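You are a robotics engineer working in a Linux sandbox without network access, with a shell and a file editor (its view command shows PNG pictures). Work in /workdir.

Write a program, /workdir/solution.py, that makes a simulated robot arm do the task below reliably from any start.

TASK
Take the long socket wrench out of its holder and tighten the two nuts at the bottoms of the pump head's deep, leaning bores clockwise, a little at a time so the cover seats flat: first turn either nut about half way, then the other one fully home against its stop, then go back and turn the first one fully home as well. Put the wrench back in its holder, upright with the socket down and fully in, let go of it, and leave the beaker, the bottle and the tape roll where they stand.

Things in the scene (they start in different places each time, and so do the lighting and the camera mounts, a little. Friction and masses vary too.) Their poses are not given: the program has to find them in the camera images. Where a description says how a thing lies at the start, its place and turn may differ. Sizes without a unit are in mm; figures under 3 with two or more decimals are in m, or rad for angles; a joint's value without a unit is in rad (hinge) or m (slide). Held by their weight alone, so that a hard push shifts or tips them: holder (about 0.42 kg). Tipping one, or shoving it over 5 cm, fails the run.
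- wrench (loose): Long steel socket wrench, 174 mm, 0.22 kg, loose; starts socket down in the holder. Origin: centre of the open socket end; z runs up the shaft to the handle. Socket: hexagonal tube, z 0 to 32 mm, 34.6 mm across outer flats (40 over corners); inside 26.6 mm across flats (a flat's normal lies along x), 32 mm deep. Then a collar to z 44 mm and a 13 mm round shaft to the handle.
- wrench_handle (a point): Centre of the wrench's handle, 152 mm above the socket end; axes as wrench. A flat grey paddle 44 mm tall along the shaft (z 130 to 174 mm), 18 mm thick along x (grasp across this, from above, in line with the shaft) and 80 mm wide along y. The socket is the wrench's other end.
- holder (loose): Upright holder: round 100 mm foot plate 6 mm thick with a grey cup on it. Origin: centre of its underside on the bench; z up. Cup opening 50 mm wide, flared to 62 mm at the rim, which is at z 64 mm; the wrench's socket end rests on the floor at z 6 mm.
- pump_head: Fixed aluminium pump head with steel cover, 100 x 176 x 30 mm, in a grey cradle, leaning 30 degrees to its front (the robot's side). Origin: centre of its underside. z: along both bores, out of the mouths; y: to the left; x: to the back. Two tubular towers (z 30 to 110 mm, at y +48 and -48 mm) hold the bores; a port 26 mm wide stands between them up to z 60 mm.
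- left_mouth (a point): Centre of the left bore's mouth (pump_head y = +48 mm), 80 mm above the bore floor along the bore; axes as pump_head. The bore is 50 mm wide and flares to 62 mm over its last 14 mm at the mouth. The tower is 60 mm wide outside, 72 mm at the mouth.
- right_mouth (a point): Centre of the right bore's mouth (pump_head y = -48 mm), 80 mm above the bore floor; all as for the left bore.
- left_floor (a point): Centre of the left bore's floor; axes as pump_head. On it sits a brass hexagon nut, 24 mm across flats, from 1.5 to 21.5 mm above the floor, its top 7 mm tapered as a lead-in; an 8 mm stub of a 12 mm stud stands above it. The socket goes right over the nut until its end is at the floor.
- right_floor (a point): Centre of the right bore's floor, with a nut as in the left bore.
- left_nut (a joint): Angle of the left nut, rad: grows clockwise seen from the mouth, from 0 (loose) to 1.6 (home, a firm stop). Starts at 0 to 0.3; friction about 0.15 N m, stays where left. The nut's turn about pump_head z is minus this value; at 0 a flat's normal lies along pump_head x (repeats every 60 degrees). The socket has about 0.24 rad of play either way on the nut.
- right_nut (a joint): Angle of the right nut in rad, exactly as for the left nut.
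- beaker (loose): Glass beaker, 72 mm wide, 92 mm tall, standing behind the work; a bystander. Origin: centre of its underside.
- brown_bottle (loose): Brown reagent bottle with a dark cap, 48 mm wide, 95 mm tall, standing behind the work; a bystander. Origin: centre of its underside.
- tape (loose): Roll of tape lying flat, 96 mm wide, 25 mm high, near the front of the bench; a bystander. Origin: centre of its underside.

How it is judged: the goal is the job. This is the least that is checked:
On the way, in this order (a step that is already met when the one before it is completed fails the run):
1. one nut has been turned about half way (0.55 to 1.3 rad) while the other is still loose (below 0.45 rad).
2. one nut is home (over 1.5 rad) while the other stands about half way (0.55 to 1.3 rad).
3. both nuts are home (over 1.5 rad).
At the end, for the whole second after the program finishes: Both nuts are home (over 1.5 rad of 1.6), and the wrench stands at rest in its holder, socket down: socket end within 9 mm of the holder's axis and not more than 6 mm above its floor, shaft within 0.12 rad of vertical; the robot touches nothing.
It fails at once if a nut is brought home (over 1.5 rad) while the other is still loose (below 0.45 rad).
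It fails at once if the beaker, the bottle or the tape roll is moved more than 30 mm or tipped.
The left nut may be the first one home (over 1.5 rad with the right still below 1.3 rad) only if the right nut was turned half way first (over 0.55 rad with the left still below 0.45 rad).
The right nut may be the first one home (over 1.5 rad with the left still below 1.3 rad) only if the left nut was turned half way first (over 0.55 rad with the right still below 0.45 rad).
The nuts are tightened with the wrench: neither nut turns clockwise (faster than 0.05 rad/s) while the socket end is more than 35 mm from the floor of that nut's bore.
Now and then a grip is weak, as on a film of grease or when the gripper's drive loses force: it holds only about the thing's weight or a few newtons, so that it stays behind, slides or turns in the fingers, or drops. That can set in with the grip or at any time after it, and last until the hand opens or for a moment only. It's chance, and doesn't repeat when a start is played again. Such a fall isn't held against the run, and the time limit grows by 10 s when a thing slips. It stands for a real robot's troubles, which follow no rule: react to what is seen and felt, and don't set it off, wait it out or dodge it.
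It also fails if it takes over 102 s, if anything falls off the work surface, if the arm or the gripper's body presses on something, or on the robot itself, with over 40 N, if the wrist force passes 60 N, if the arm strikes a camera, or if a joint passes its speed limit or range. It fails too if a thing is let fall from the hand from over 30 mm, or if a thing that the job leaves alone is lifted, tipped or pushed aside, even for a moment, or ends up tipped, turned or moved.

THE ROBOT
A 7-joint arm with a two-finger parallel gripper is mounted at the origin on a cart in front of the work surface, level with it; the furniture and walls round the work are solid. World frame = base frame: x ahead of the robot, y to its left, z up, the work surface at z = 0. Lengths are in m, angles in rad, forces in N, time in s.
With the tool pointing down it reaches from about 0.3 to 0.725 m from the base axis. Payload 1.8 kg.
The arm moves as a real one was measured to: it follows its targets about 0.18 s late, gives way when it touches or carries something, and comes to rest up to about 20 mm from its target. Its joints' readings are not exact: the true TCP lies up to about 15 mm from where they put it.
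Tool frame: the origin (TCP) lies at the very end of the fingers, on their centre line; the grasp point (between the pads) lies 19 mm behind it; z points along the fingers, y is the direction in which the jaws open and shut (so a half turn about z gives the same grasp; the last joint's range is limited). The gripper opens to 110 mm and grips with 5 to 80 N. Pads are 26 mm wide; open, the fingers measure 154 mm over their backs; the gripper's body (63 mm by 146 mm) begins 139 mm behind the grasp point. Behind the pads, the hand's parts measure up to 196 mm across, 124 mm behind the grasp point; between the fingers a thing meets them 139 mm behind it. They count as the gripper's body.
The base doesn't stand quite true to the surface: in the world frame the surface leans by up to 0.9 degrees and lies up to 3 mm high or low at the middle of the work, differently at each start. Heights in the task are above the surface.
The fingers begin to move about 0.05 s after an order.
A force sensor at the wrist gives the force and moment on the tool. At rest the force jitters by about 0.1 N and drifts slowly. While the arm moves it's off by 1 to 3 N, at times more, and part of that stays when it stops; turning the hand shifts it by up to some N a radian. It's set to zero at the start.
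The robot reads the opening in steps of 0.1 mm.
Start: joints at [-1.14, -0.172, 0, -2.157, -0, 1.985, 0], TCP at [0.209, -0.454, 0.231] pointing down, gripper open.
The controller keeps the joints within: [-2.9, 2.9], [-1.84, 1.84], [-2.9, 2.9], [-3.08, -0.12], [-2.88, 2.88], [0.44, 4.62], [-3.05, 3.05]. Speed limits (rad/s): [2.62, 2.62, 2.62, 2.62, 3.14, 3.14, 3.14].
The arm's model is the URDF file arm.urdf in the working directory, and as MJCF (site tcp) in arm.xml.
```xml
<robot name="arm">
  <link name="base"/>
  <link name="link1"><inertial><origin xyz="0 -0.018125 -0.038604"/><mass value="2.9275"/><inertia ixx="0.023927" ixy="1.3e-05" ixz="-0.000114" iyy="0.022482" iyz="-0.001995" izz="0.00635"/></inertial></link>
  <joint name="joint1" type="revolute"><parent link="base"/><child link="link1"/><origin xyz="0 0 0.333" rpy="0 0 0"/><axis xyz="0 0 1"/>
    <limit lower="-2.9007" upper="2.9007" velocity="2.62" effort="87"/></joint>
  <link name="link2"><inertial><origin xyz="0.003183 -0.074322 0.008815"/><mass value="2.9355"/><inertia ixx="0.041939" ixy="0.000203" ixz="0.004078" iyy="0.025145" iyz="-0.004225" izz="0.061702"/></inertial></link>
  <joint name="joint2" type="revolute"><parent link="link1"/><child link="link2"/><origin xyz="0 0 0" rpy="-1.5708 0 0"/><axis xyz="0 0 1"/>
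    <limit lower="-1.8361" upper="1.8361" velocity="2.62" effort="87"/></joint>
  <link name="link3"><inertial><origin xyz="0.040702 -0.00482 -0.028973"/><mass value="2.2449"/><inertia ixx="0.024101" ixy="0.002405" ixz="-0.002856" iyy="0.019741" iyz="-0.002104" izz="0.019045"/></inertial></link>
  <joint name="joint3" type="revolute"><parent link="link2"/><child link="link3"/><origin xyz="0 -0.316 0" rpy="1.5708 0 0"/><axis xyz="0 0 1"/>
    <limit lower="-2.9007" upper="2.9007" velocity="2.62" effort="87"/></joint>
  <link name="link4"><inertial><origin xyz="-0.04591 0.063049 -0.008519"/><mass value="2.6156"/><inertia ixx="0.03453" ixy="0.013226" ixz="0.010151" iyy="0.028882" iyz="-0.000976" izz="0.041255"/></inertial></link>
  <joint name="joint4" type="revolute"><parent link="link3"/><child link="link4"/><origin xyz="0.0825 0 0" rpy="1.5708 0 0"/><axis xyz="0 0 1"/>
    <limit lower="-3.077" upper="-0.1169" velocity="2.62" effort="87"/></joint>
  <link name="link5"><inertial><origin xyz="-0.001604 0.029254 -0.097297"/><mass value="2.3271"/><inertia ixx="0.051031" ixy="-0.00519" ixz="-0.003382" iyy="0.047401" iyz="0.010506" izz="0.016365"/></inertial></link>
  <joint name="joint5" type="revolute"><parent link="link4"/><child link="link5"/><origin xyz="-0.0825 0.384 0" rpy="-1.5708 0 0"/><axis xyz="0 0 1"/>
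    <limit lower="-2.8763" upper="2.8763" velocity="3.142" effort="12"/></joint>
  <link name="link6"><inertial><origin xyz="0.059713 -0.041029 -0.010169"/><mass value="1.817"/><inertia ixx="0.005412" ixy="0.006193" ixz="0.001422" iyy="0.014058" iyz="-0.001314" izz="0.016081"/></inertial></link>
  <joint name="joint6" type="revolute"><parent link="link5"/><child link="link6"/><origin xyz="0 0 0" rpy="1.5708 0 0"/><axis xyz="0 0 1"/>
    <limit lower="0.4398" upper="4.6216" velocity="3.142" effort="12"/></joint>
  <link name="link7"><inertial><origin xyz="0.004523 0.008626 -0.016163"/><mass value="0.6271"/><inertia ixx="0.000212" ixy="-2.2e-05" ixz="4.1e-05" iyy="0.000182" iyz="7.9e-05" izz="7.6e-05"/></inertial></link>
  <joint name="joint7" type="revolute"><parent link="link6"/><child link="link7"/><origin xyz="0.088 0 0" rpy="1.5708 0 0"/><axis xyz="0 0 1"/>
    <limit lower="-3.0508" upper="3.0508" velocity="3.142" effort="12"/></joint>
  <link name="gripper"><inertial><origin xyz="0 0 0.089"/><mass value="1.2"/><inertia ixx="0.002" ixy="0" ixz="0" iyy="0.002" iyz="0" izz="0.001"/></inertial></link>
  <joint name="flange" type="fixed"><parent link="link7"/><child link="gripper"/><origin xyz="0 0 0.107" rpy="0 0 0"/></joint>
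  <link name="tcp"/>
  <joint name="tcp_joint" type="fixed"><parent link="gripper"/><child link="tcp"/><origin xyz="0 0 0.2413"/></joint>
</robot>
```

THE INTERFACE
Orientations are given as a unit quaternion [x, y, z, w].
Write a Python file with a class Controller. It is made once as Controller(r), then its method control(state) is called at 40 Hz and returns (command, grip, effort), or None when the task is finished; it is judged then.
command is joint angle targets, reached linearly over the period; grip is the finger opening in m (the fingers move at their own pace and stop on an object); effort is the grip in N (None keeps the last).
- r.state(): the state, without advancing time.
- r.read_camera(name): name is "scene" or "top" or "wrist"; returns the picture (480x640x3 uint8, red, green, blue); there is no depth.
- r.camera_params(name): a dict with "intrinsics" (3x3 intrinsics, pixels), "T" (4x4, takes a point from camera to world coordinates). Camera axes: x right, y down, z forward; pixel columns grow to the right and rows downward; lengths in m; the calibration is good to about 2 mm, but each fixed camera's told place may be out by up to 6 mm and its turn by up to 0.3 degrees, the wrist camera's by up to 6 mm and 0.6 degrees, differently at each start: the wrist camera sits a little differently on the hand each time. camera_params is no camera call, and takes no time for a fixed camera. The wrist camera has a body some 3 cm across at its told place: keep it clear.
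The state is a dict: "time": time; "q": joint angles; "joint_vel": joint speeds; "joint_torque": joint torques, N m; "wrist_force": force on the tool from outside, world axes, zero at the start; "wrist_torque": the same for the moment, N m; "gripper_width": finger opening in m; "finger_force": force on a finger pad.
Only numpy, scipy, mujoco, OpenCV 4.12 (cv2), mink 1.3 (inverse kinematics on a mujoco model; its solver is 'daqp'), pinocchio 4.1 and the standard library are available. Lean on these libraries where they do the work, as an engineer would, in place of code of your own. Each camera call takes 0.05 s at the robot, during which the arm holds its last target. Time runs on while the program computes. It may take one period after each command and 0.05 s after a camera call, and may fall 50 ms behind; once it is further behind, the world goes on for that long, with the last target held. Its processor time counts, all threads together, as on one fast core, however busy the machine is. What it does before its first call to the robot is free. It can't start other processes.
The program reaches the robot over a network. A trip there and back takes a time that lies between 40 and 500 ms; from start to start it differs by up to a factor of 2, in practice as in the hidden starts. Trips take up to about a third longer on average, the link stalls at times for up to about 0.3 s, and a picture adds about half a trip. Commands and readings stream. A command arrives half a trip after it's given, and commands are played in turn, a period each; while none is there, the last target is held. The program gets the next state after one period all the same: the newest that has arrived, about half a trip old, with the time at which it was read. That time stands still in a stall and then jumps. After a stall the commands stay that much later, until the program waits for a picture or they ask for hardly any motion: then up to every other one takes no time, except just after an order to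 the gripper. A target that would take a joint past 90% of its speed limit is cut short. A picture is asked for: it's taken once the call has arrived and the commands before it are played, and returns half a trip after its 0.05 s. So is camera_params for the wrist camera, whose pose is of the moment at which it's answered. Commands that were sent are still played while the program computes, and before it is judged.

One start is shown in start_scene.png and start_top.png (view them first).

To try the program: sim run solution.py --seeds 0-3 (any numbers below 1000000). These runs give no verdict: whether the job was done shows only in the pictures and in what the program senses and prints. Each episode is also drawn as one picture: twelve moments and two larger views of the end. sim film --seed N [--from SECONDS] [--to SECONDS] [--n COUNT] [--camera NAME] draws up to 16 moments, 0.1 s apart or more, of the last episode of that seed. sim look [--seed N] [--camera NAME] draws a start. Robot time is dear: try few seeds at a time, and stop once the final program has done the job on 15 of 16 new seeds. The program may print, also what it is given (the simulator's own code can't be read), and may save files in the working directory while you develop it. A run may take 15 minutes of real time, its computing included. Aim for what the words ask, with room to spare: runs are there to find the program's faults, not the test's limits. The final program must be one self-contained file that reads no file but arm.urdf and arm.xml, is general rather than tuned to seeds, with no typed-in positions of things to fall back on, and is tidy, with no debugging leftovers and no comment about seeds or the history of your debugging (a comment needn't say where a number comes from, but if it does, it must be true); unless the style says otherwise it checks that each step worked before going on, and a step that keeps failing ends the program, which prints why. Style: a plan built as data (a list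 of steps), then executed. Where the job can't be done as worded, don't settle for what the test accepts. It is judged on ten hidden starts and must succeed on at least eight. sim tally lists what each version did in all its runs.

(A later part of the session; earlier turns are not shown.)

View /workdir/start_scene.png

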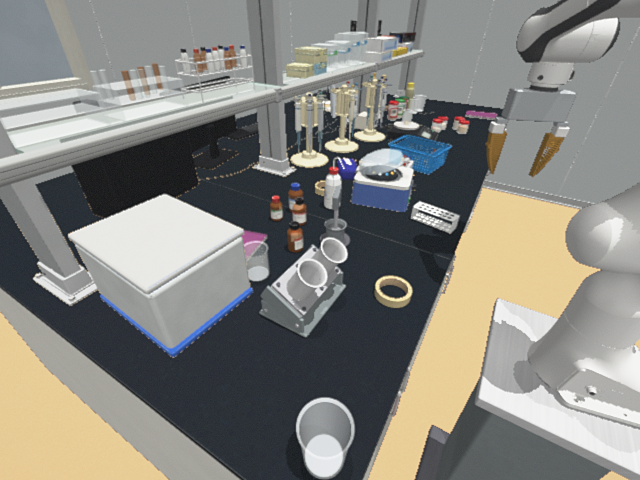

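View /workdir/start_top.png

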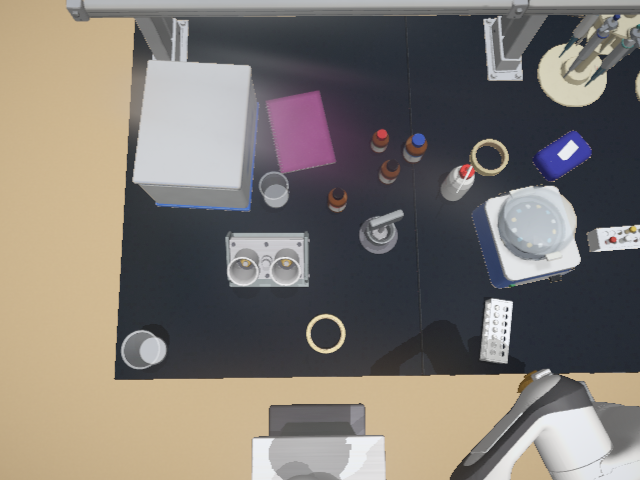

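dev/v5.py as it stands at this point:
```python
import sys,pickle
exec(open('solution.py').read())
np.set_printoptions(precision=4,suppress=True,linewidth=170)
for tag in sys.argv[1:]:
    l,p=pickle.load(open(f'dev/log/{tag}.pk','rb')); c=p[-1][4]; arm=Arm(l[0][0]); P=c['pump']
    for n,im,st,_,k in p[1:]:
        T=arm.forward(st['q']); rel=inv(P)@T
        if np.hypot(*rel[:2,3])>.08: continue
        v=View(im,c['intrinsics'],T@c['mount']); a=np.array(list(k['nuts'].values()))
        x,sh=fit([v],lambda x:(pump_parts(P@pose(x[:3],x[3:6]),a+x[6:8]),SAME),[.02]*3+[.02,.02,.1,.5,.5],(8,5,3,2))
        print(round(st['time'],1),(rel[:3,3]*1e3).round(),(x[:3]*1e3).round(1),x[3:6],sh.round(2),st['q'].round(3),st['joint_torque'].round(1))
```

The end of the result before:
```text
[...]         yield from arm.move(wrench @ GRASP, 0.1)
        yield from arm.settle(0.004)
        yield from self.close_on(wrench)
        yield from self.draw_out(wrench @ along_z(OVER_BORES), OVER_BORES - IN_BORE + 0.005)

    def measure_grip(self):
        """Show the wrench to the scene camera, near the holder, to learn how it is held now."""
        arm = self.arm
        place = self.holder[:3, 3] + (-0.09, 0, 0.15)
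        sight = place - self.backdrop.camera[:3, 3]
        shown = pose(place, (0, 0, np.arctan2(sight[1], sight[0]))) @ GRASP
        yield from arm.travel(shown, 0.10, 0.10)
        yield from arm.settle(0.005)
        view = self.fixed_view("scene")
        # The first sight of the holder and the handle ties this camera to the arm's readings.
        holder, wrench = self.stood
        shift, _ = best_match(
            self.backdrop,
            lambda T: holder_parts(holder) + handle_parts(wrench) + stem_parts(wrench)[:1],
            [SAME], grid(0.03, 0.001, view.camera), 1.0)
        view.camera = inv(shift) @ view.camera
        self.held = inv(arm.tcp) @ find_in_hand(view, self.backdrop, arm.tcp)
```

```bash
cd /workdir && sim run solution.py --seeds 108-111
```

```text
seed 108: ran (59.2 s, 0.65 s of it while the program computed)
  peaks (forces smoothed over 0.04 s; joint_speed as a share of its limit): {'wrist_N': 10.75, 'joint_speed': 0.61}
  printed:
     28.1 s: the left nut stands at 0.92 rad
     39.2 s: the right nut stands at 1.60 rad
     49.4 s: the left nut stands at 1.61 rad
     57.8 s: done: both nuts are home and the wrench is back in its holder
seed 109: ran (58.0 s, 0.64 s of it while the program computed)
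  peaks (forces smoothed over 0.04 s; joint_speed as a share of its limit): {'wrist_N': 9.58, 'joint_speed': 0.62}
  printed:
     27.4 s: the left nut stands at 0.91 rad
     38.2 s: the right nut stands at 1.61 rad
     48.7 s: the left nut stands at 1.61 rad
     56.6 s: done: both nuts are home and the wrench is back in its holder
seed 110: ran (60.48 s, 0.59 s of it while the program computed)
  peaks (forces smoothed over 0.04 s; joint_speed as a share of its limit): {'wrist_N': 10.21, 'joint_speed': 0.61}
  printed:
     28.4 s: the left nut stands at 0.91 rad
     39.8 s: the right nut stands at 1.61 rad
     50.7 s: the left nut stands at 1.61 rad
     59.1 s: done: both nuts are home and the wrench is back in its holder
seed 111: ran (73.1 s, 1.29 s of it while the program computed)
  peaks (forces smoothed over 0.04 s; joint_speed as a share of its limit): {'wrist_N': 4.39, 'joint_speed': 0.61}
  printed:
     18.8 s: tighten left 0.92 failed: the handle has turned between the fingers
     36.3 s: tighten left 0.92 failed: the handle has turned between the fingers
     53.6 s: tighten left 0.92 failed: the handle has slid between the fingers
     71.8 s: tighten left 0.92 failed: the handle has turned between the fingers
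     71.8 s: stopping: tighten keeps failing
seed 108 drawn, picture: /workdir/pics/film_66_108.png
seed 109 drawn, picture: /workdir/pics/film_66_109.png
seed 110 drawn, picture: /workdir/pics/film_66_110.png
seed 111 drawn, picture: /workdir/pics/film_66_111.png
4 run
```

View /workdir/pics/film_66_111.png

```bash
cd /workdir && sed -n 350,725p solution.py
```

```bash
cd /workdir && cat dev/logger.py dev/show.py dev/ff.py; sed -n '/def measure_grip/,$p' solution.py | tail -70
```

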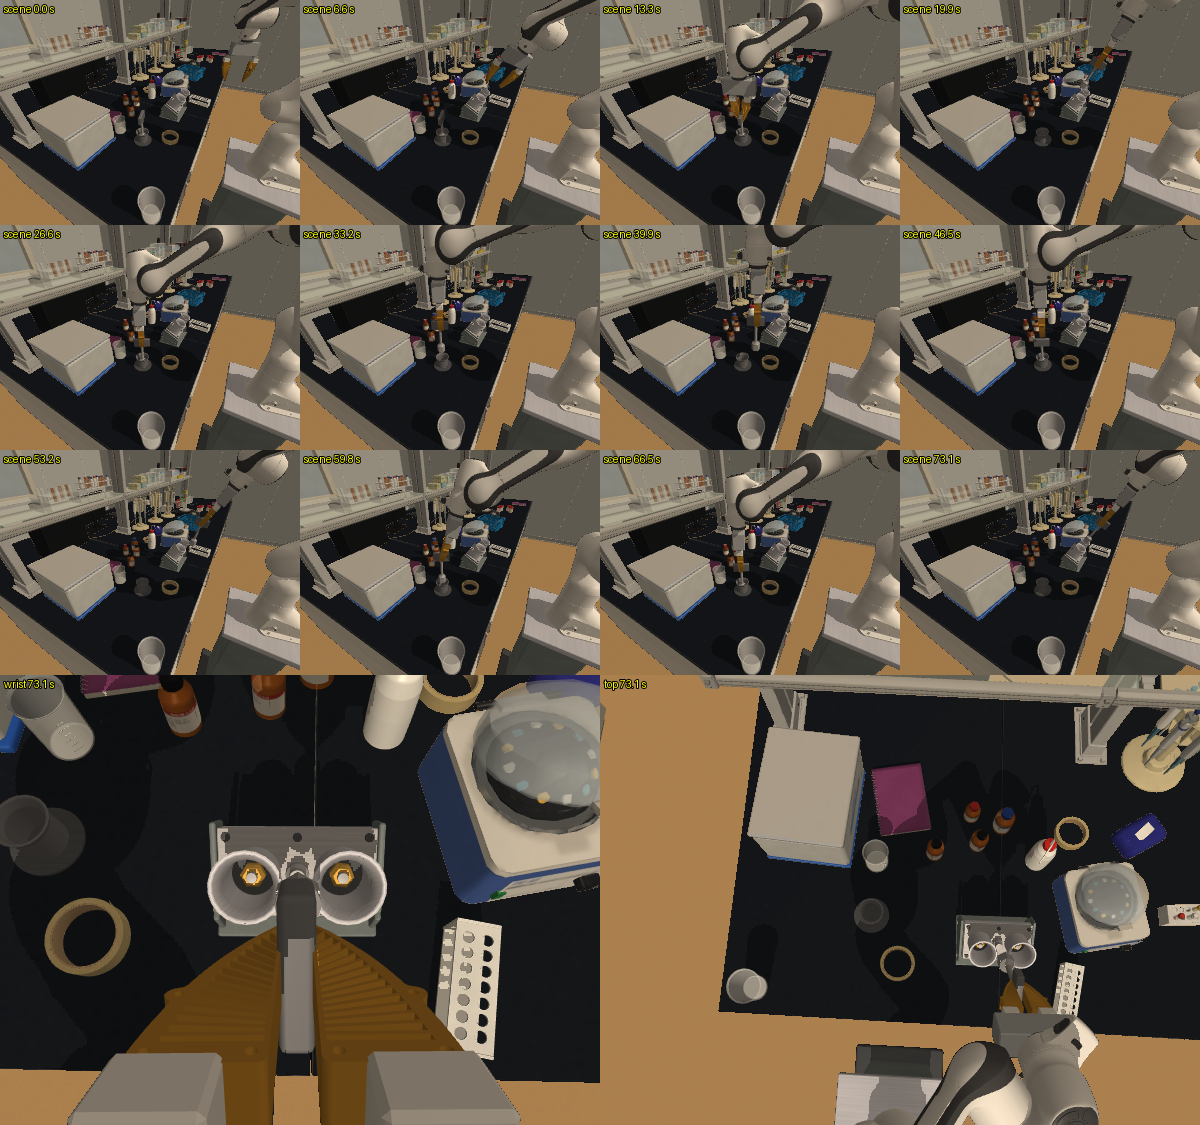

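```text
        first = self.goal
        for s in ramp(max(np.linalg.norm(shift) / speed, abs(roll) / TURN_SPEED,
                          np.linalg.norm(tilt) / 0.6)):
            frame = first @ spin(s * roll) @ pose(turn=s * tilt) @ about
            frame[:3, 3] = start[:3, 3] + s * shift
            self.goal = frame @ inv(about)
            yield

    def travel(self, goal, rise, drop, turn_back=lambda: False):
        """Swing to a distant goal, leaving backwards along the tool and arriving forwards.

        Glides back to the start as soon as turn_back() says so. Returns whether it arrived.
        """
        vias = [self.goal @ along_z(-rise), goal @ along_z(-drop)]
        for via in vias:
            via[:2, 3] *= min(1, HIGH_REACH / np.hypot(*via[:2, 3]))
        points = np.array([self.q, *map(self.posture, vias), self.posture(goal)])
        path = BPoly(points[:, None], [0, 1])(np.linspace(0, 1, 200))
        seconds = np.linalg.norm(np.diff(path, axis=0) / TRAVEL_SPEED, axis=1).cumsum()
        path = make_interp_spline(np.r_[0, seconds] / seconds[-1], path)
        duration = seconds[-1] * (1.25 if self.load else 1)
        shares = ramp(duration)
        for share, rate in zip(shares, np.gradient(shares, DT)):
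            self.goal = self.forward(path(share))
            yield
            if turn_back():
                end = 1.2 + 1.5 * share * duration
                back = CubicHermiteSpline([0, end], [share, 0], [rate, 0])
                for t in np.linspace(0, end, round(end / DT) + 1)[1:]:
                    self.goal = self.forward(path(min(back(t), 1)))
                    yield
                return False
        return True

    def settle(self, tolerance=0.002, seconds=1.5):
        """Wait until the tool is at rest at its goal, or for the given time at most."""
        ends = np.array([(0, 0, 0), (0, 0, 0.13)])
        for _ in range(round(seconds / DT)):
            yield
            off = np.linalg.norm(apply(self.goal - self.tcp, ends), axis=1).max()
            if self.fresh and off < tolerance and abs(self.state["joint_vel"]).max() < 0.025:
                return


# ---------------------------------------------------------------- finding things
def reachable(height):
    """A grid over the part of the bench that the arm reaches."""
    x, y = np.mgrid[0.3:0.73:0.004, -0.5:0.5:0.004].reshape(2, -1)
    return np.c_[x, y, np.full(len(x), height)][np.hypot(x, y) < 0.78]


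def find_pump(top):
    """The pump frame, roughly: where two bright rings best match the top picture."""
    bright = top.image.min(2).astype(np.float32)
    ridges = cv2.morphologyEx(bright, cv2.MORPH_TOPHAT, np.ones((5, 5)))
    ridges = np.sqrt(cv2.GaussianBlur(ridges, (0, 0), 1))
    places = reachable(MOUTH_HEIGHT)
    places = places[sample(bright, top.project(places[:, None]))[:, 0] > 60]
    rings = np.vstack([circle(0.0335, 0, 20, y) for y in BORE_Y.values()])
    yaws = np.arange(-0.64, 0.65, 0.08)
    scores = np.array([
        sample(ridges, top.project(places[:, None] + apply(leaning((0, 0, 0), yaw), rings)))
        .reshape(-1, 2, 20).mean(2).min(1) for yaw in yaws])
    i, k = np.unravel_index(scores.argmax(), scores.shape)
    if scores[i, k] < 3:
        raise Failure("the top camera shows no pump head")
    return leaning(places[k], yaws[i]) @ along_z(-BORE_DEPTH)


def standing(holder, step):
    """Poses of the wrench upright in the holder, over half a turn."""
    return [holder @ along_z(CUP_FLOOR) @ spin(yaw) for yaw in np.arange(0, np.pi, step)]


def find_holder(top):
    """The holder, roughly: a filled grey disc with the handle over it, in the top picture."""
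    grey = 2 * top.image.min(2).astype(np.float32) - top.image.max(2)
    places = reachable(0)
    places = places[sample(grey, top.project(places[:, None] + (0, 0, CUP_RIM)))[:, 0] > 25]

    def around(radius):
        return sample(grey, top.project(places[:, None] + circle(radius, CUP_FLOOR, 24)))

    outside = around(0.056)
    bench = np.median(outside, axis=1, keepdims=True)
    filled = np.clip(np.hstack([around(r) for r in (0.015, 0.03, 0.044)]) - bench, 0, 15).mean(1)
    discs = filled * np.clip(around(0.044) - outside, 0, 15).mean(1)
    found = []
    for _ in range(4):
        holder = pose(places[discs.argmax()])
        _, handle = best_match(top, handle_parts, standing(holder, 0.15), grid(0.009, 0.003), 1)
        _, cup = best_match(top, holder_parts, [holder], grid(0.006, 0.002), 1)
        found.append((discs.max() * handle ** 2 * cup, handle, holder))
        discs[np.linalg.norm(places - holder[:3, 3], axis=1) < 0.06] = 0
    _, handle, holder = max(found, key=lambda candidate: candidate[0])
    if handle < 0.6:
        raise Failure("the top camera shows no wrench in a holder")
    return holder


def fit_pump(views, pump, angles, spread, reaches):
    """Refine the pump frame and the nuts' angles; several views also true the camera's mount.

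    spread: how far the frame may be out in place, tilt and yaw.
    """
    place, tilt, yaw = spread
    spread = [place] * 3 + [tilt, tilt, yaw, 0.3, 0.3]
    spread += [0.004] * 3 + [0.006] * 3 if len(views) > 1 else []

    def remount(x):
        return pose(x[8:11], x[11:]) if len(views) > 1 else SAME

    x, shares = fit(views, lambda x: pump_parts(pump @ pose(x[:3], x[3:6]), angles + x[6:8]),
                    spread, reaches, remount)
    return pump @ pose(x[:3], x[3:6]), angles + x[6:8], remount(x), shares


def fit_standing(views, holder, wrench):
    """Refine the holder and the wrench that stands in it."""
    def poses(x):
        return pose(x[:3]) @ holder, pose(x[[3, 4, 2]]) @ wrench @ spin(x[5])

    def model(x):
        cup, tool = poses(x)
        return holder_parts(cup) + handle_parts(tool)

    x, shares = fit(views, model, [0.02] * 5 + [0.2], (5, 3, 2))
    if shares[0] < 0.25 or shares[2] < 0.35:
        raise Failure("the wrench is not seen standing in its holder")
    return poses(x)


def centred(holder, wrench):
    """The wrench, leant about its handle by as much as the bench may, to stand mid-cup."""
    x, y = np.clip((inv(wrench) @ holder)[:2, 3] / HANDLE_Z, -0.016, 0.016)
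    return wrench @ pose((0, 0, HANDLE_Z), (y, -x, 0)) @ along_z(-HANDLE_Z)


def find_in_hand(view, backdrop, tool):
    """The wrench, shifted and tilted between the pads, by what is new in a side view."""
    before, now = (cv2.GaussianBlur(v.image.astype(np.float32), (0, 0), 0.6)
                   for v in (backdrop, view))
    exposure = np.median((now + 1) / (before + 1))
    view.layers["new"] = np.minimum(abs(now - exposure * before).max(2), 35) / 100

    def parts(wrench):
        return [Part(p.points, "new", 1) for p in handle_parts(wrench) + stem_parts(wrench)]

    def pivot(y, z, tilt):
        return pose((0, y, HANDLE_Z + z), (tilt, 0, 0)) @ along_z(-HANDLE_Z)

    usual = tool @ inv(GRASP)
    wrench, score = best_match(
        view, parts, [usual @ pivot(0, 0, tilt) for tilt in np.arange(-0.72, 0.73, 0.04)],
        grid(0.045, 0.003, usual @ pose(turn=(0, np.pi / 2, 0))), 1.2)
    if score < 0.3:
        raise Failure("the wrench is not seen in the hand")
    x, _ = fit([view], lambda x: parts(wrench @ pivot(*x)), [0.003, 0.003, 0.03], (2, 2))
    return wrench @ pivot(*x)


class HandleMarks:
    """The two ends of the held handle's top face in the wrist picture.

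    Sliding in the fingers moves the far end, and pivoting moves the near end.
    """
    SWING = 0.0018              # of the socket's end for each pixel that the near end moves

    def __init__(self, view, wrench):
        ends = view.project(apply(wrench, np.array([(0, 0.039, 0.173), (0, -0.039, 0.173)])))
        self.column, near, far = int(ends[0, 0]), int(ends[0, 1]), int(ends[1, 1])
        steps = self.steps(view)
        self.far = far - 11 + steps[far - 11:far + 12].argmax()
        self.near = self.last = self.edge_near(steps, near + self.far - far - 1)

    def steps(self, view):
        """For each row, the step in brightness across the handle's middle."""
        strip = view.layers["light"][:, self.column - 11:self.column + 12]
        return np.r_[0, np.median(abs(strip[3:] - strip[:-3]), axis=1), 0, 0]

    @staticmethod
    def edge_near(steps, row):
        """The nearest edge within six rows, if there is one."""
        peaks = find_peaks(gaussian_filter1d(steps, 1.0), height=0.05)[0]
        return min(peaks[abs(peaks - row) <= 6], key=lambda peak: abs(peak - row), default=None)

    def swing(self, view, well_lit):
        """How far the socket's end has swung along the tool's x. Raises Slip if it is much."""
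        steps = self.steps(view)
        if (steps[self.far - 2:self.far + 3].max() < 0.04
                and steps[self.far - 15:self.far + 16].max() > 0.15):
            raise Slip("the handle has slid between the fingers")
        if self.near is None:
            return None
        near = self.edge_near(steps, self.last)
        if near is None and not well_lit:
            return None
        if near is None or abs(near - self.near) > 6:
            raise Slip("the handle has turned between the fingers")
        self.last = near
        return self.SWING * (near - self.near) if abs(near - self.near) > 1 else 0.0


# ---------------------------------------------------------------- the task
GRASP = along_z(0.130) @ spin(np.pi / 2) @ FLIP     # the tool in the wrench's frame
HANDLE_WIDTHS = (0.010, 0.022)  # finger openings that mean the handle is held
OVER_BORES = BORE_DEPTH + 0.025     # the socket end's height over the bore floors
OVER_CUP = 0.085                # and over the cup's floor
IN_BORE = 0.055                 # below this the socket is well inside a bore
SEATED = 0.009                  # below this it is down over the nut
TOO_DEEP = -0.016               # and below this the wrench must have slid up the fingers
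FORCE_LIMIT = 30.0
TRIES = 4

PLAN = [
    ("survey",),
    ("measure_pump",),
    ("take_wrench",),
    ("tighten", "left", HALF),
    ("tighten", "right", HOME),
    ("tighten", "left", HOME),
    ("put_back",),
]


class Controller:
    """Runs PLAN. Steps are generators that yield once per control period."""

    def __init__(self, robot):
        self.robot = robot
        wrist = robot.camera_params("wrist")
        self.arm = Arm(robot.state())
        self.intrinsics = np.array(wrist["intrinsics"])
        self.mount = inv(self.arm.forward(self.arm.state["q"])) @ wrist["T"]
        self.pump = self.holder = None
        self.nuts = dict.fromkeys(BORE_Y, 0.15)
        self.nuts_seen = False      # whether those angles come from the last look at the nuts
        self.backdrop = None        # the scene camera's view at the start
        self.stood = None           # the holder and the wrench as they were first found
        self.held = None            # the wrench in the tool's frame, while it is held
        self.gripped = None         # the same as it was when the fingers closed
        self.marks = None
        self.site = "holder"        # what the socket is in or right over; None in between
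        self.at_pump = False
        self.slipped = False
        self.feel = deque(maxlen=4)
        self.zero = np.zeros(6)
        self.steps = self.execute()

    def control(self, state):
        self.arm.sense(state)
        self.feel.append(np.r_[state["wrist_force"], state["wrist_torque"]])
        try:
            if self.held is not None and not self.gripping():
                self.held = None
                self.steps.throw(Slip("the fingers have lost their hold on the handle"))
            elif np.linalg.norm(np.median(self.feel, axis=0)[:3]) > FORCE_LIMIT:
                self.report("stopping: the hand has run into something")
                return None
            else:
                next(self.steps)
        except StopIteration:
            return None
        return self.arm.command()

    def execute(self):
        for name, *args in PLAN:
            for _ in range(TRIES):
                try:
                    if self.slipped:
                        yield from self.recover()
                    yield from getattr(self, name)(*args)
                    break
                except Failure as why:
                    self.report(name, *args, "failed:", why)
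                    self.slipped |= isinstance(why, Slip)
            else:
                self.report("stopping:", name, "keeps failing")
                return
        self.report("done: both nuts are home and the wrench is back in its holder")

    def report(self, *what):
        print(f"{self.arm.state['time']:5.1f} s:", *what)

    # ---- senses
    def fixed_view(self, name):
        params = self.robot.camera_params(name)
        return View(self.robot.read_camera(name), np.array(params["intrinsics"]),
                    np.array(params["T"]))

    def look(self):
        """A wrist picture, which also shows whether a held wrench has moved."""
        image = self.robot.read_camera("wrist")
        self.arm.sense(self.robot.state())
        view = View(image, self.intrinsics, self.arm.tcp @ self.mount)
        if self.held is not None and self.marks:
            # Only at the pump head is the handle sure to show its near end.
            swing = self.marks.swing(view, well_lit=self.at_pump)
            if swing is not None:
                self.held = pose((swing, 0, 0)) @ self.gripped
        return view

    def gripping(self):
        return HANDLE_WIDTHS[0] < self.arm.state["gripper_width"] < HANDLE_WIDTHS[1]

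    def weak(self):
        return self.arm.state["finger_force"] < 0.5 * GRIP_FORCE

    def tare(self):
        yield from self.arm.wait(self.feel.maxlen * DT)
        self.zero = np.mean(self.feel, axis=0)

    def felt(self, frame):
        """Force and moment since the last tare, in a frame's axes."""
        return (np.mean(self.feel, axis=0) - self.zero).reshape(2, 3) @ frame[:3, :3]

    def wrench_in(self, frame):
        return inv(frame) @ self.arm.tcp @ self.held

    def bore(self, side):
        return self.pump @ pose((0, BORE_Y[side], 0))

    def angles(self):
        return np.array(list(self.nuts.values()))

    # ---- the hand
    def carry(self, wrench, speed=0.15):
        yield from self.arm.move(wrench, speed, about=self.held)

    def close_on(self, wrench):
        """Grip the handle of the wrench, which stands at the given pose."""
        arm = self.arm
        arm.yielding, arm.opening = True, 0.0
        for _ in range(60):
            yield
            if arm.state["finger_force"] > 0.8 * GRIP_FORCE:
                break
        yield from arm.wait(0.15)
        arm.yielding = False
        if not self.gripping():
            raise Slip("the fingers did not close on the handle")
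        self.marks = None
        self.held = self.gripped = inv(GRASP)   # the pads square it up, but it is free along them
        self.held[[0, 2], 3] = (inv(arm.tcp) @ wrench)[[0, 2], 3]
        arm.load = WRENCH_WEIGHT

    def let_go(self, opening):
        arm = self.arm
        self.held = None
        arm.goal, arm.load, arm.yielding = arm.tcp, 0.0, True
        yield from arm.wait(0.3)
        arm.opening = opening
        for _ in range(60):
            yield
            if arm.state["gripper_width"] > opening - 0.01:
                break
        arm.yielding = False

    def draw_out(self, wrench, depth):
        """Pull the wrench out along its axis. A weak grip is caught while it is still inside."""
        self.arm.yielding = False
        for _ in self.carry(wrench, 0.11):
            if self.weak() and self.wrench_in(wrench)[2, 3] < -depth:
                raise Slip("the grip is weak")
            yield

    def lower(self, frame, force, lowest):
        """Lower the wrench along a frame's axis until it is resisted, giving way sideways.

        Returns the height at which the socket's end came to a stop.
        """
        arm = self.arm
        aim = inv(frame) @ arm.goal @ self.held
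        line = aim[:2, 3].copy()
        while aim[2, 3] > lowest - 0.02 and self.wrench_in(frame)[2, 3] > lowest:
            push = self.felt(frame)[0]
```

```text


import pickle, os
np.set_printoptions(precision=3, suppress=True, linewidth=170)
class _R:
    def __init__(s, r): s.r = r; s.pics = []
    def state(s): return s.r.state()
    def camera_params(s, n): return s.r.camera_params(n)
    def read_camera(s, n):
        im = s.r.read_camera(n); c = getattr(s, 'c', None)
        s.pics.append((n, im, s.r.state(), None if n == 'wrist' else s.r.camera_params(n), {k: (getattr(c, k).copy() if getattr(c, k, None) is not None else None) for k in ('mount', 'pump', 'holder', 'held', 'nuts', 'intrinsics')})); return im
_C = Controller
class Controller(_C):
    def __init__(s, r):
        s._r = _R(r); s._r.c = s; s._log = []; s._n = 0; _C.__init__(s, s._r)
        s._tag = '%05d' % (abs(r.camera_params('top')['T'][0, 3]) * 1e6 % 1e5); print("tag", s._tag)
    def _save(s): pickle.dump((s._log, s._r.pics), open(f'/workdir/dev/log/{s._tag}.pk', 'wb'))
    def control(s, st):
        try: c = _C.control(s, st)
        except Exception: s._save(); raise
        s._log.append((st, c, s.arm.goal.copy(), s.arm.tcp.copy(), s.held))
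        if c is None or len(s._log) % 200 == 0: s._save()
        return c

_fit = fit
def fit(*a, **k):
    x, sh = _fit(*a, **k)
    if VERBOSE: print('      fit', len(a[0]), x, sh.round(2))
    return x, sh
VERBOSE = False
def _trace(name):
    f = getattr(_C, name)
    def g(s, *a):
        out = yield from f(s, *a)
        extra = ''
        if s.held is not None:
            fr = s.bore(s.site) if s.site in BORE_Y else s.holder
            if name in ('seat', 'turn', 'lower'): extra = (s.wrench_in(fr)[:3, 3] * 1e3).round(1), s.felt(fr)[0].round(1), s.angles()
            if name == 'measure_grip': extra = (s.held[:3, 3] * 1e3).round(1), turn_of(s.held @ GRASP)
        print('   ', round(s.arm.state['time'], 1), name, *([out] if out is not None else []), *extra); return out
    setattr(_C, name, g)
for _n in ('seat', 'lower', 'measure_grip', 'regrip_in_bore', 'recover', 'take_wrench'): _trace(_n)
import sys; sys.path.insert(0,'dev')
from plot import *
import pickle
l,p=pickle.load(open(f'dev/log/{sys.argv[1]}.pk','rb'))
a,b=map(float,sys.argv[2:4]) if len(sys.argv)>2 else (0,999)
l=[x for x in l if a<=x[0]['time']<=b]; t=[x[0]['time'] for x in l]
T=np.array([x[3] for x in l]);G=np.array([x[2] for x in l]);loc=lambda k:np.einsum('nij,ni->nj',T[:,:3,:3],np.array([x[0][k] for x in l]))
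plot([('tcp',t,T[:,:3,3]),('err',t,np.clip((T-G)[:,:3,3]*1e3,-15,15)),('F',t,[x[0]['wrist_force'] for x in l]),('Ftool',t,loc('wrist_force')),('Mz',t,loc('wrist_torque')[:,2]),('q7',t,[x[0]['q'][6] for x in l]),('width',t,[min(x[0]['gripper_width'],.025) for x in l]),('ff',t,[x[0]['finger_force'] for x in l])],'pics/m.png',H=140)
I=[]
for x in p:
    if a<=x[2]['time']<=b:
        im=x[1][...,::-1].copy(); im=im[40:440,120:520].copy() if x[0]=='wrist' else cv2.resize(im,(400,400)); cv2.putText(im,'%.1f'%x[2]['time'],(5,20),0,.6,(0,255,0),2); I.append(im)
I+=[I[0]*0]*(-len(I)%5); cv2.imwrite('pics/m2.png',np.vstack([np.hstack(I[i:i+5]) for i in range(0,len(I),5)]))
import sys,pickle,glob,numpy as np
for f in sum([sorted(glob.glob(a)) for a in sys.argv[1:]],[]):
    l,p=pickle.load(open(f,'rb')); out=[];last=(0,1)
    for x in l:
        s=x[0]; cur=(s['finger_force'],s['gripper_width'])
        if cur[1]<.025 and (abs(cur[0]-last[0])>4 or abs(cur[1]-last[1])>.00015): out.append('%.2f:%.1fN/%.1f'%(s['time'],cur[0],cur[1]*1e3)); last=cur
    print(f[-12:],*out[:24])
    def measure_grip(self):
        """Show the wrench to the scene camera, near the holder, to learn how it is held now."""
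        arm = self.arm
        place = self.holder[:3, 3] + (-0.09, 0, 0.15)
        sight = place - self.backdrop.camera[:3, 3]
        shown = pose(place, (0, 0, np.arctan2(sight[1], sight[0]))) @ GRASP
        yield from arm.travel(shown, 0.10, 0.10)
        yield from arm.settle(0.005)
        view = self.fixed_view("scene")
        # The first sight of the holder and the handle ties this camera to the arm's readings.
        holder, wrench = self.stood
        shift, _ = best_match(
            self.backdrop,
            lambda T: holder_parts(holder) + handle_parts(wrench) + stem_parts(wrench)[:1],
            [SAME], grid(0.03, 0.001, view.camera), 1.0)
        view.camera = inv(shift) @ view.camera
        self.held = inv(arm.tcp) @ find_in_hand(view, self.backdrop, arm.tcp)
```

```bash
cd /workdir && sim run dev/run.py --seeds 111 ; sim run dev/run.py --seeds 105; ls -t dev/log | head -40
```

```text
seed 111: ran (72.68 s, 1.88 s of it while the program computed)
  peaks (forces smoothed over 0.04 s; joint_speed as a share of its limit): {'wrist_N': 4.14, 'joint_speed': 0.61}
  printed:
    tag 34293
        14.5 take_wrench
     18.9 s: tighten left 0.92 failed: the handle has turned between the fingers
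        21.9 measure_grip [  4.9   0.  131.3] [-0.     0.011  0.   ]
        26.5 lower -0.0004456069368585225 [1.3 0.2 5.6] [-0.5 -0.   3.5] [0.021 0.127]
        28.0 recover
        32.7 take_wrench
     36.2 s: tighten left 0.92 failed: the handle has turned between the fingers
        39.2 measure_grip [  8.2   0.  129.6] [ 0.     0.009 -0.   ]
        43.9 lower 0.0006504716324287063 [2.  0.4 6.7] [-1.  -0.2  3.9] [0.021 0.127]
        45.5 recover
        50.2 take_wrench
     53.8 s: tighten left 0.92 failed: the handle has turned between the fingers
        56.8 measure_grip [  4.3  -0.  129. ] [-0.    -0.023 -0.   ]
        61.4 lower 0.0016772294066462745 [ 1.5 -0.3  7.7] [-0.6 -0.1  3.5] [0.021 0.127]
        62.9 recover
        67.7 take_wrench
     71.2 s: tighten left 0.92 failed: the handle has slid between the fingers
     71.2 s: stopping: tighten keeps failing
seed 111 drawn, picture: /workdir/pics/film_67_111.png
1 run
seed 105: ran (61.53 s, 0.9 s of it while the program computed)
  peaks (forces smoothed over 0.04 s; joint_speed as a share of its limit): {'wrist_N': 9.94, 'joint_speed': 0.62}
  printed:
    tag 22514
        15.5 take_wrench
        24.3 lower 0.0012090094179934563 [1.8 0.  1.2] [-2.  -1.   7.1] [0.045 0.077]
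        24.3 seat True [1.8 0.  1.2] [-2.  -1.   7.1] [0.045 0.077]
     29.6 s: the left nut stands at 0.91 rad
        34.2 lower 0.0010171401381206535 [ 2.6 -0.3  1. ] [-1.6  0.2  7.2] [0.909 0.079]
        34.2 seat True [ 2.6 -0.3  1. ] [-1.6  0.2  7.2] [0.909 0.079]
     41.1 s: the right nut stands at 1.60 rad
        45.7 lower 0.0008950565553746959 [ 1.4 -0.3  0.9] [-2.  -0.9  7.4] [0.9 1.6]
        45.7 seat True [ 1.4 -0.3  0.9] [-2.  -0.9  7.4] [0.9 1.6]
     52.0 s: the left nut stands at 1.61 rad
        58.0 lower 0.00013420609919867488 [1.4 0.1 6.1] [-0.8 -0.5  4.2] [1.608 1.603]
     60.0 s: done: both nuts are home and the wrench is back in its holder
seed 105 drawn, picture: /workdir/pics/film_68_105.png
1 run
22514.pk
34293.pk
43989.pk
79085.pk
19645.pk
95196.pk
02031.pk
02995.pk
18307.pk
92363.pk
```

```bash
cd /workdir && python dev/ff.py dev/log/34293.pk dev/log/22514.pk; ls dev/log | wc -l; ls dev; cat > dev/hm.py <<'E'
import sys,pickle,numpy as np,cv2
rows=[]
for tag in sys.argv[1:]:
    l,p=pickle.load(open(f'dev/log/{tag}.pk','rb'))
    I=[]
    for x in p:
        if x[0]=='wrist' and x[4]['held'] is not None:
            im=cv2.resize(x[1][150:420,265:335,::-1],None,fx=1.5,fy=2.,interpolation=cv2.INTER_CUBIC); im=(255*(im/255.)**.7).astype('u1'); cv2.putText(im,'%.1f'%x[2]['time'],(5,20),0,.6,(0,255,0),2); I.append(im)
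    I=I[:16]; I+=[I[0]*0]*(16-len(I)); rows.append(np.hstack(I))
cv2.imwrite('pics/m2.png',np.vstack(rows))
E
python dev/hm.py 34293 22514
```

View /workdir/pics/m2.png

```text
log/34293.pk 12.85:0.0N/24.4 12.88:82.8N/15.8 26.96:0.1N/18.9 26.98:0.0N/25.0 31.02:0.0N/24.4 31.05:83.0N/15.8 44.34:0.2N/18.9 44.37:0.0N/25.0 48.56:0.0N/24.4 48.58:83.0N/15.8 61.86:0.2N/18.9 61.88:0.0N/25.0 65.97:0.0N/24.4 65.99:82.6N/15.8
log/22514.pk 13.68:0.0N/24.4 13.70:82.3N/15.8 58.51:28.5N/16.3 58.53:0.0N/20.7
10
a_vision.py
b_arm.py
bundle.pk
c_task.py
c_task_old.py
e1_0.472.pk
e1_0.572.pk
ff.py
id.py
id2.py
id3.py
id4.py
inj.py
inj.sh
inject.py
loc.py
log
logger.py
mk.sh
old
old2
p0.py
p1.py
p2.py
plot.py
run.py
s0_0_1018.pk
s0_1_1017.pk
s0_2_1020.pk
s0_3_1021.pk
show.py
sweep.py
t.py
t2.py
tops
v0.py
v1.py
v10.py
v11.py
v12.py
v13.py
v14.py
v15.py
v16.py
v2.py
v3.py
v4.py
v5.py
v6.py
v7.py
v8.py
v9.py
vis.py
```

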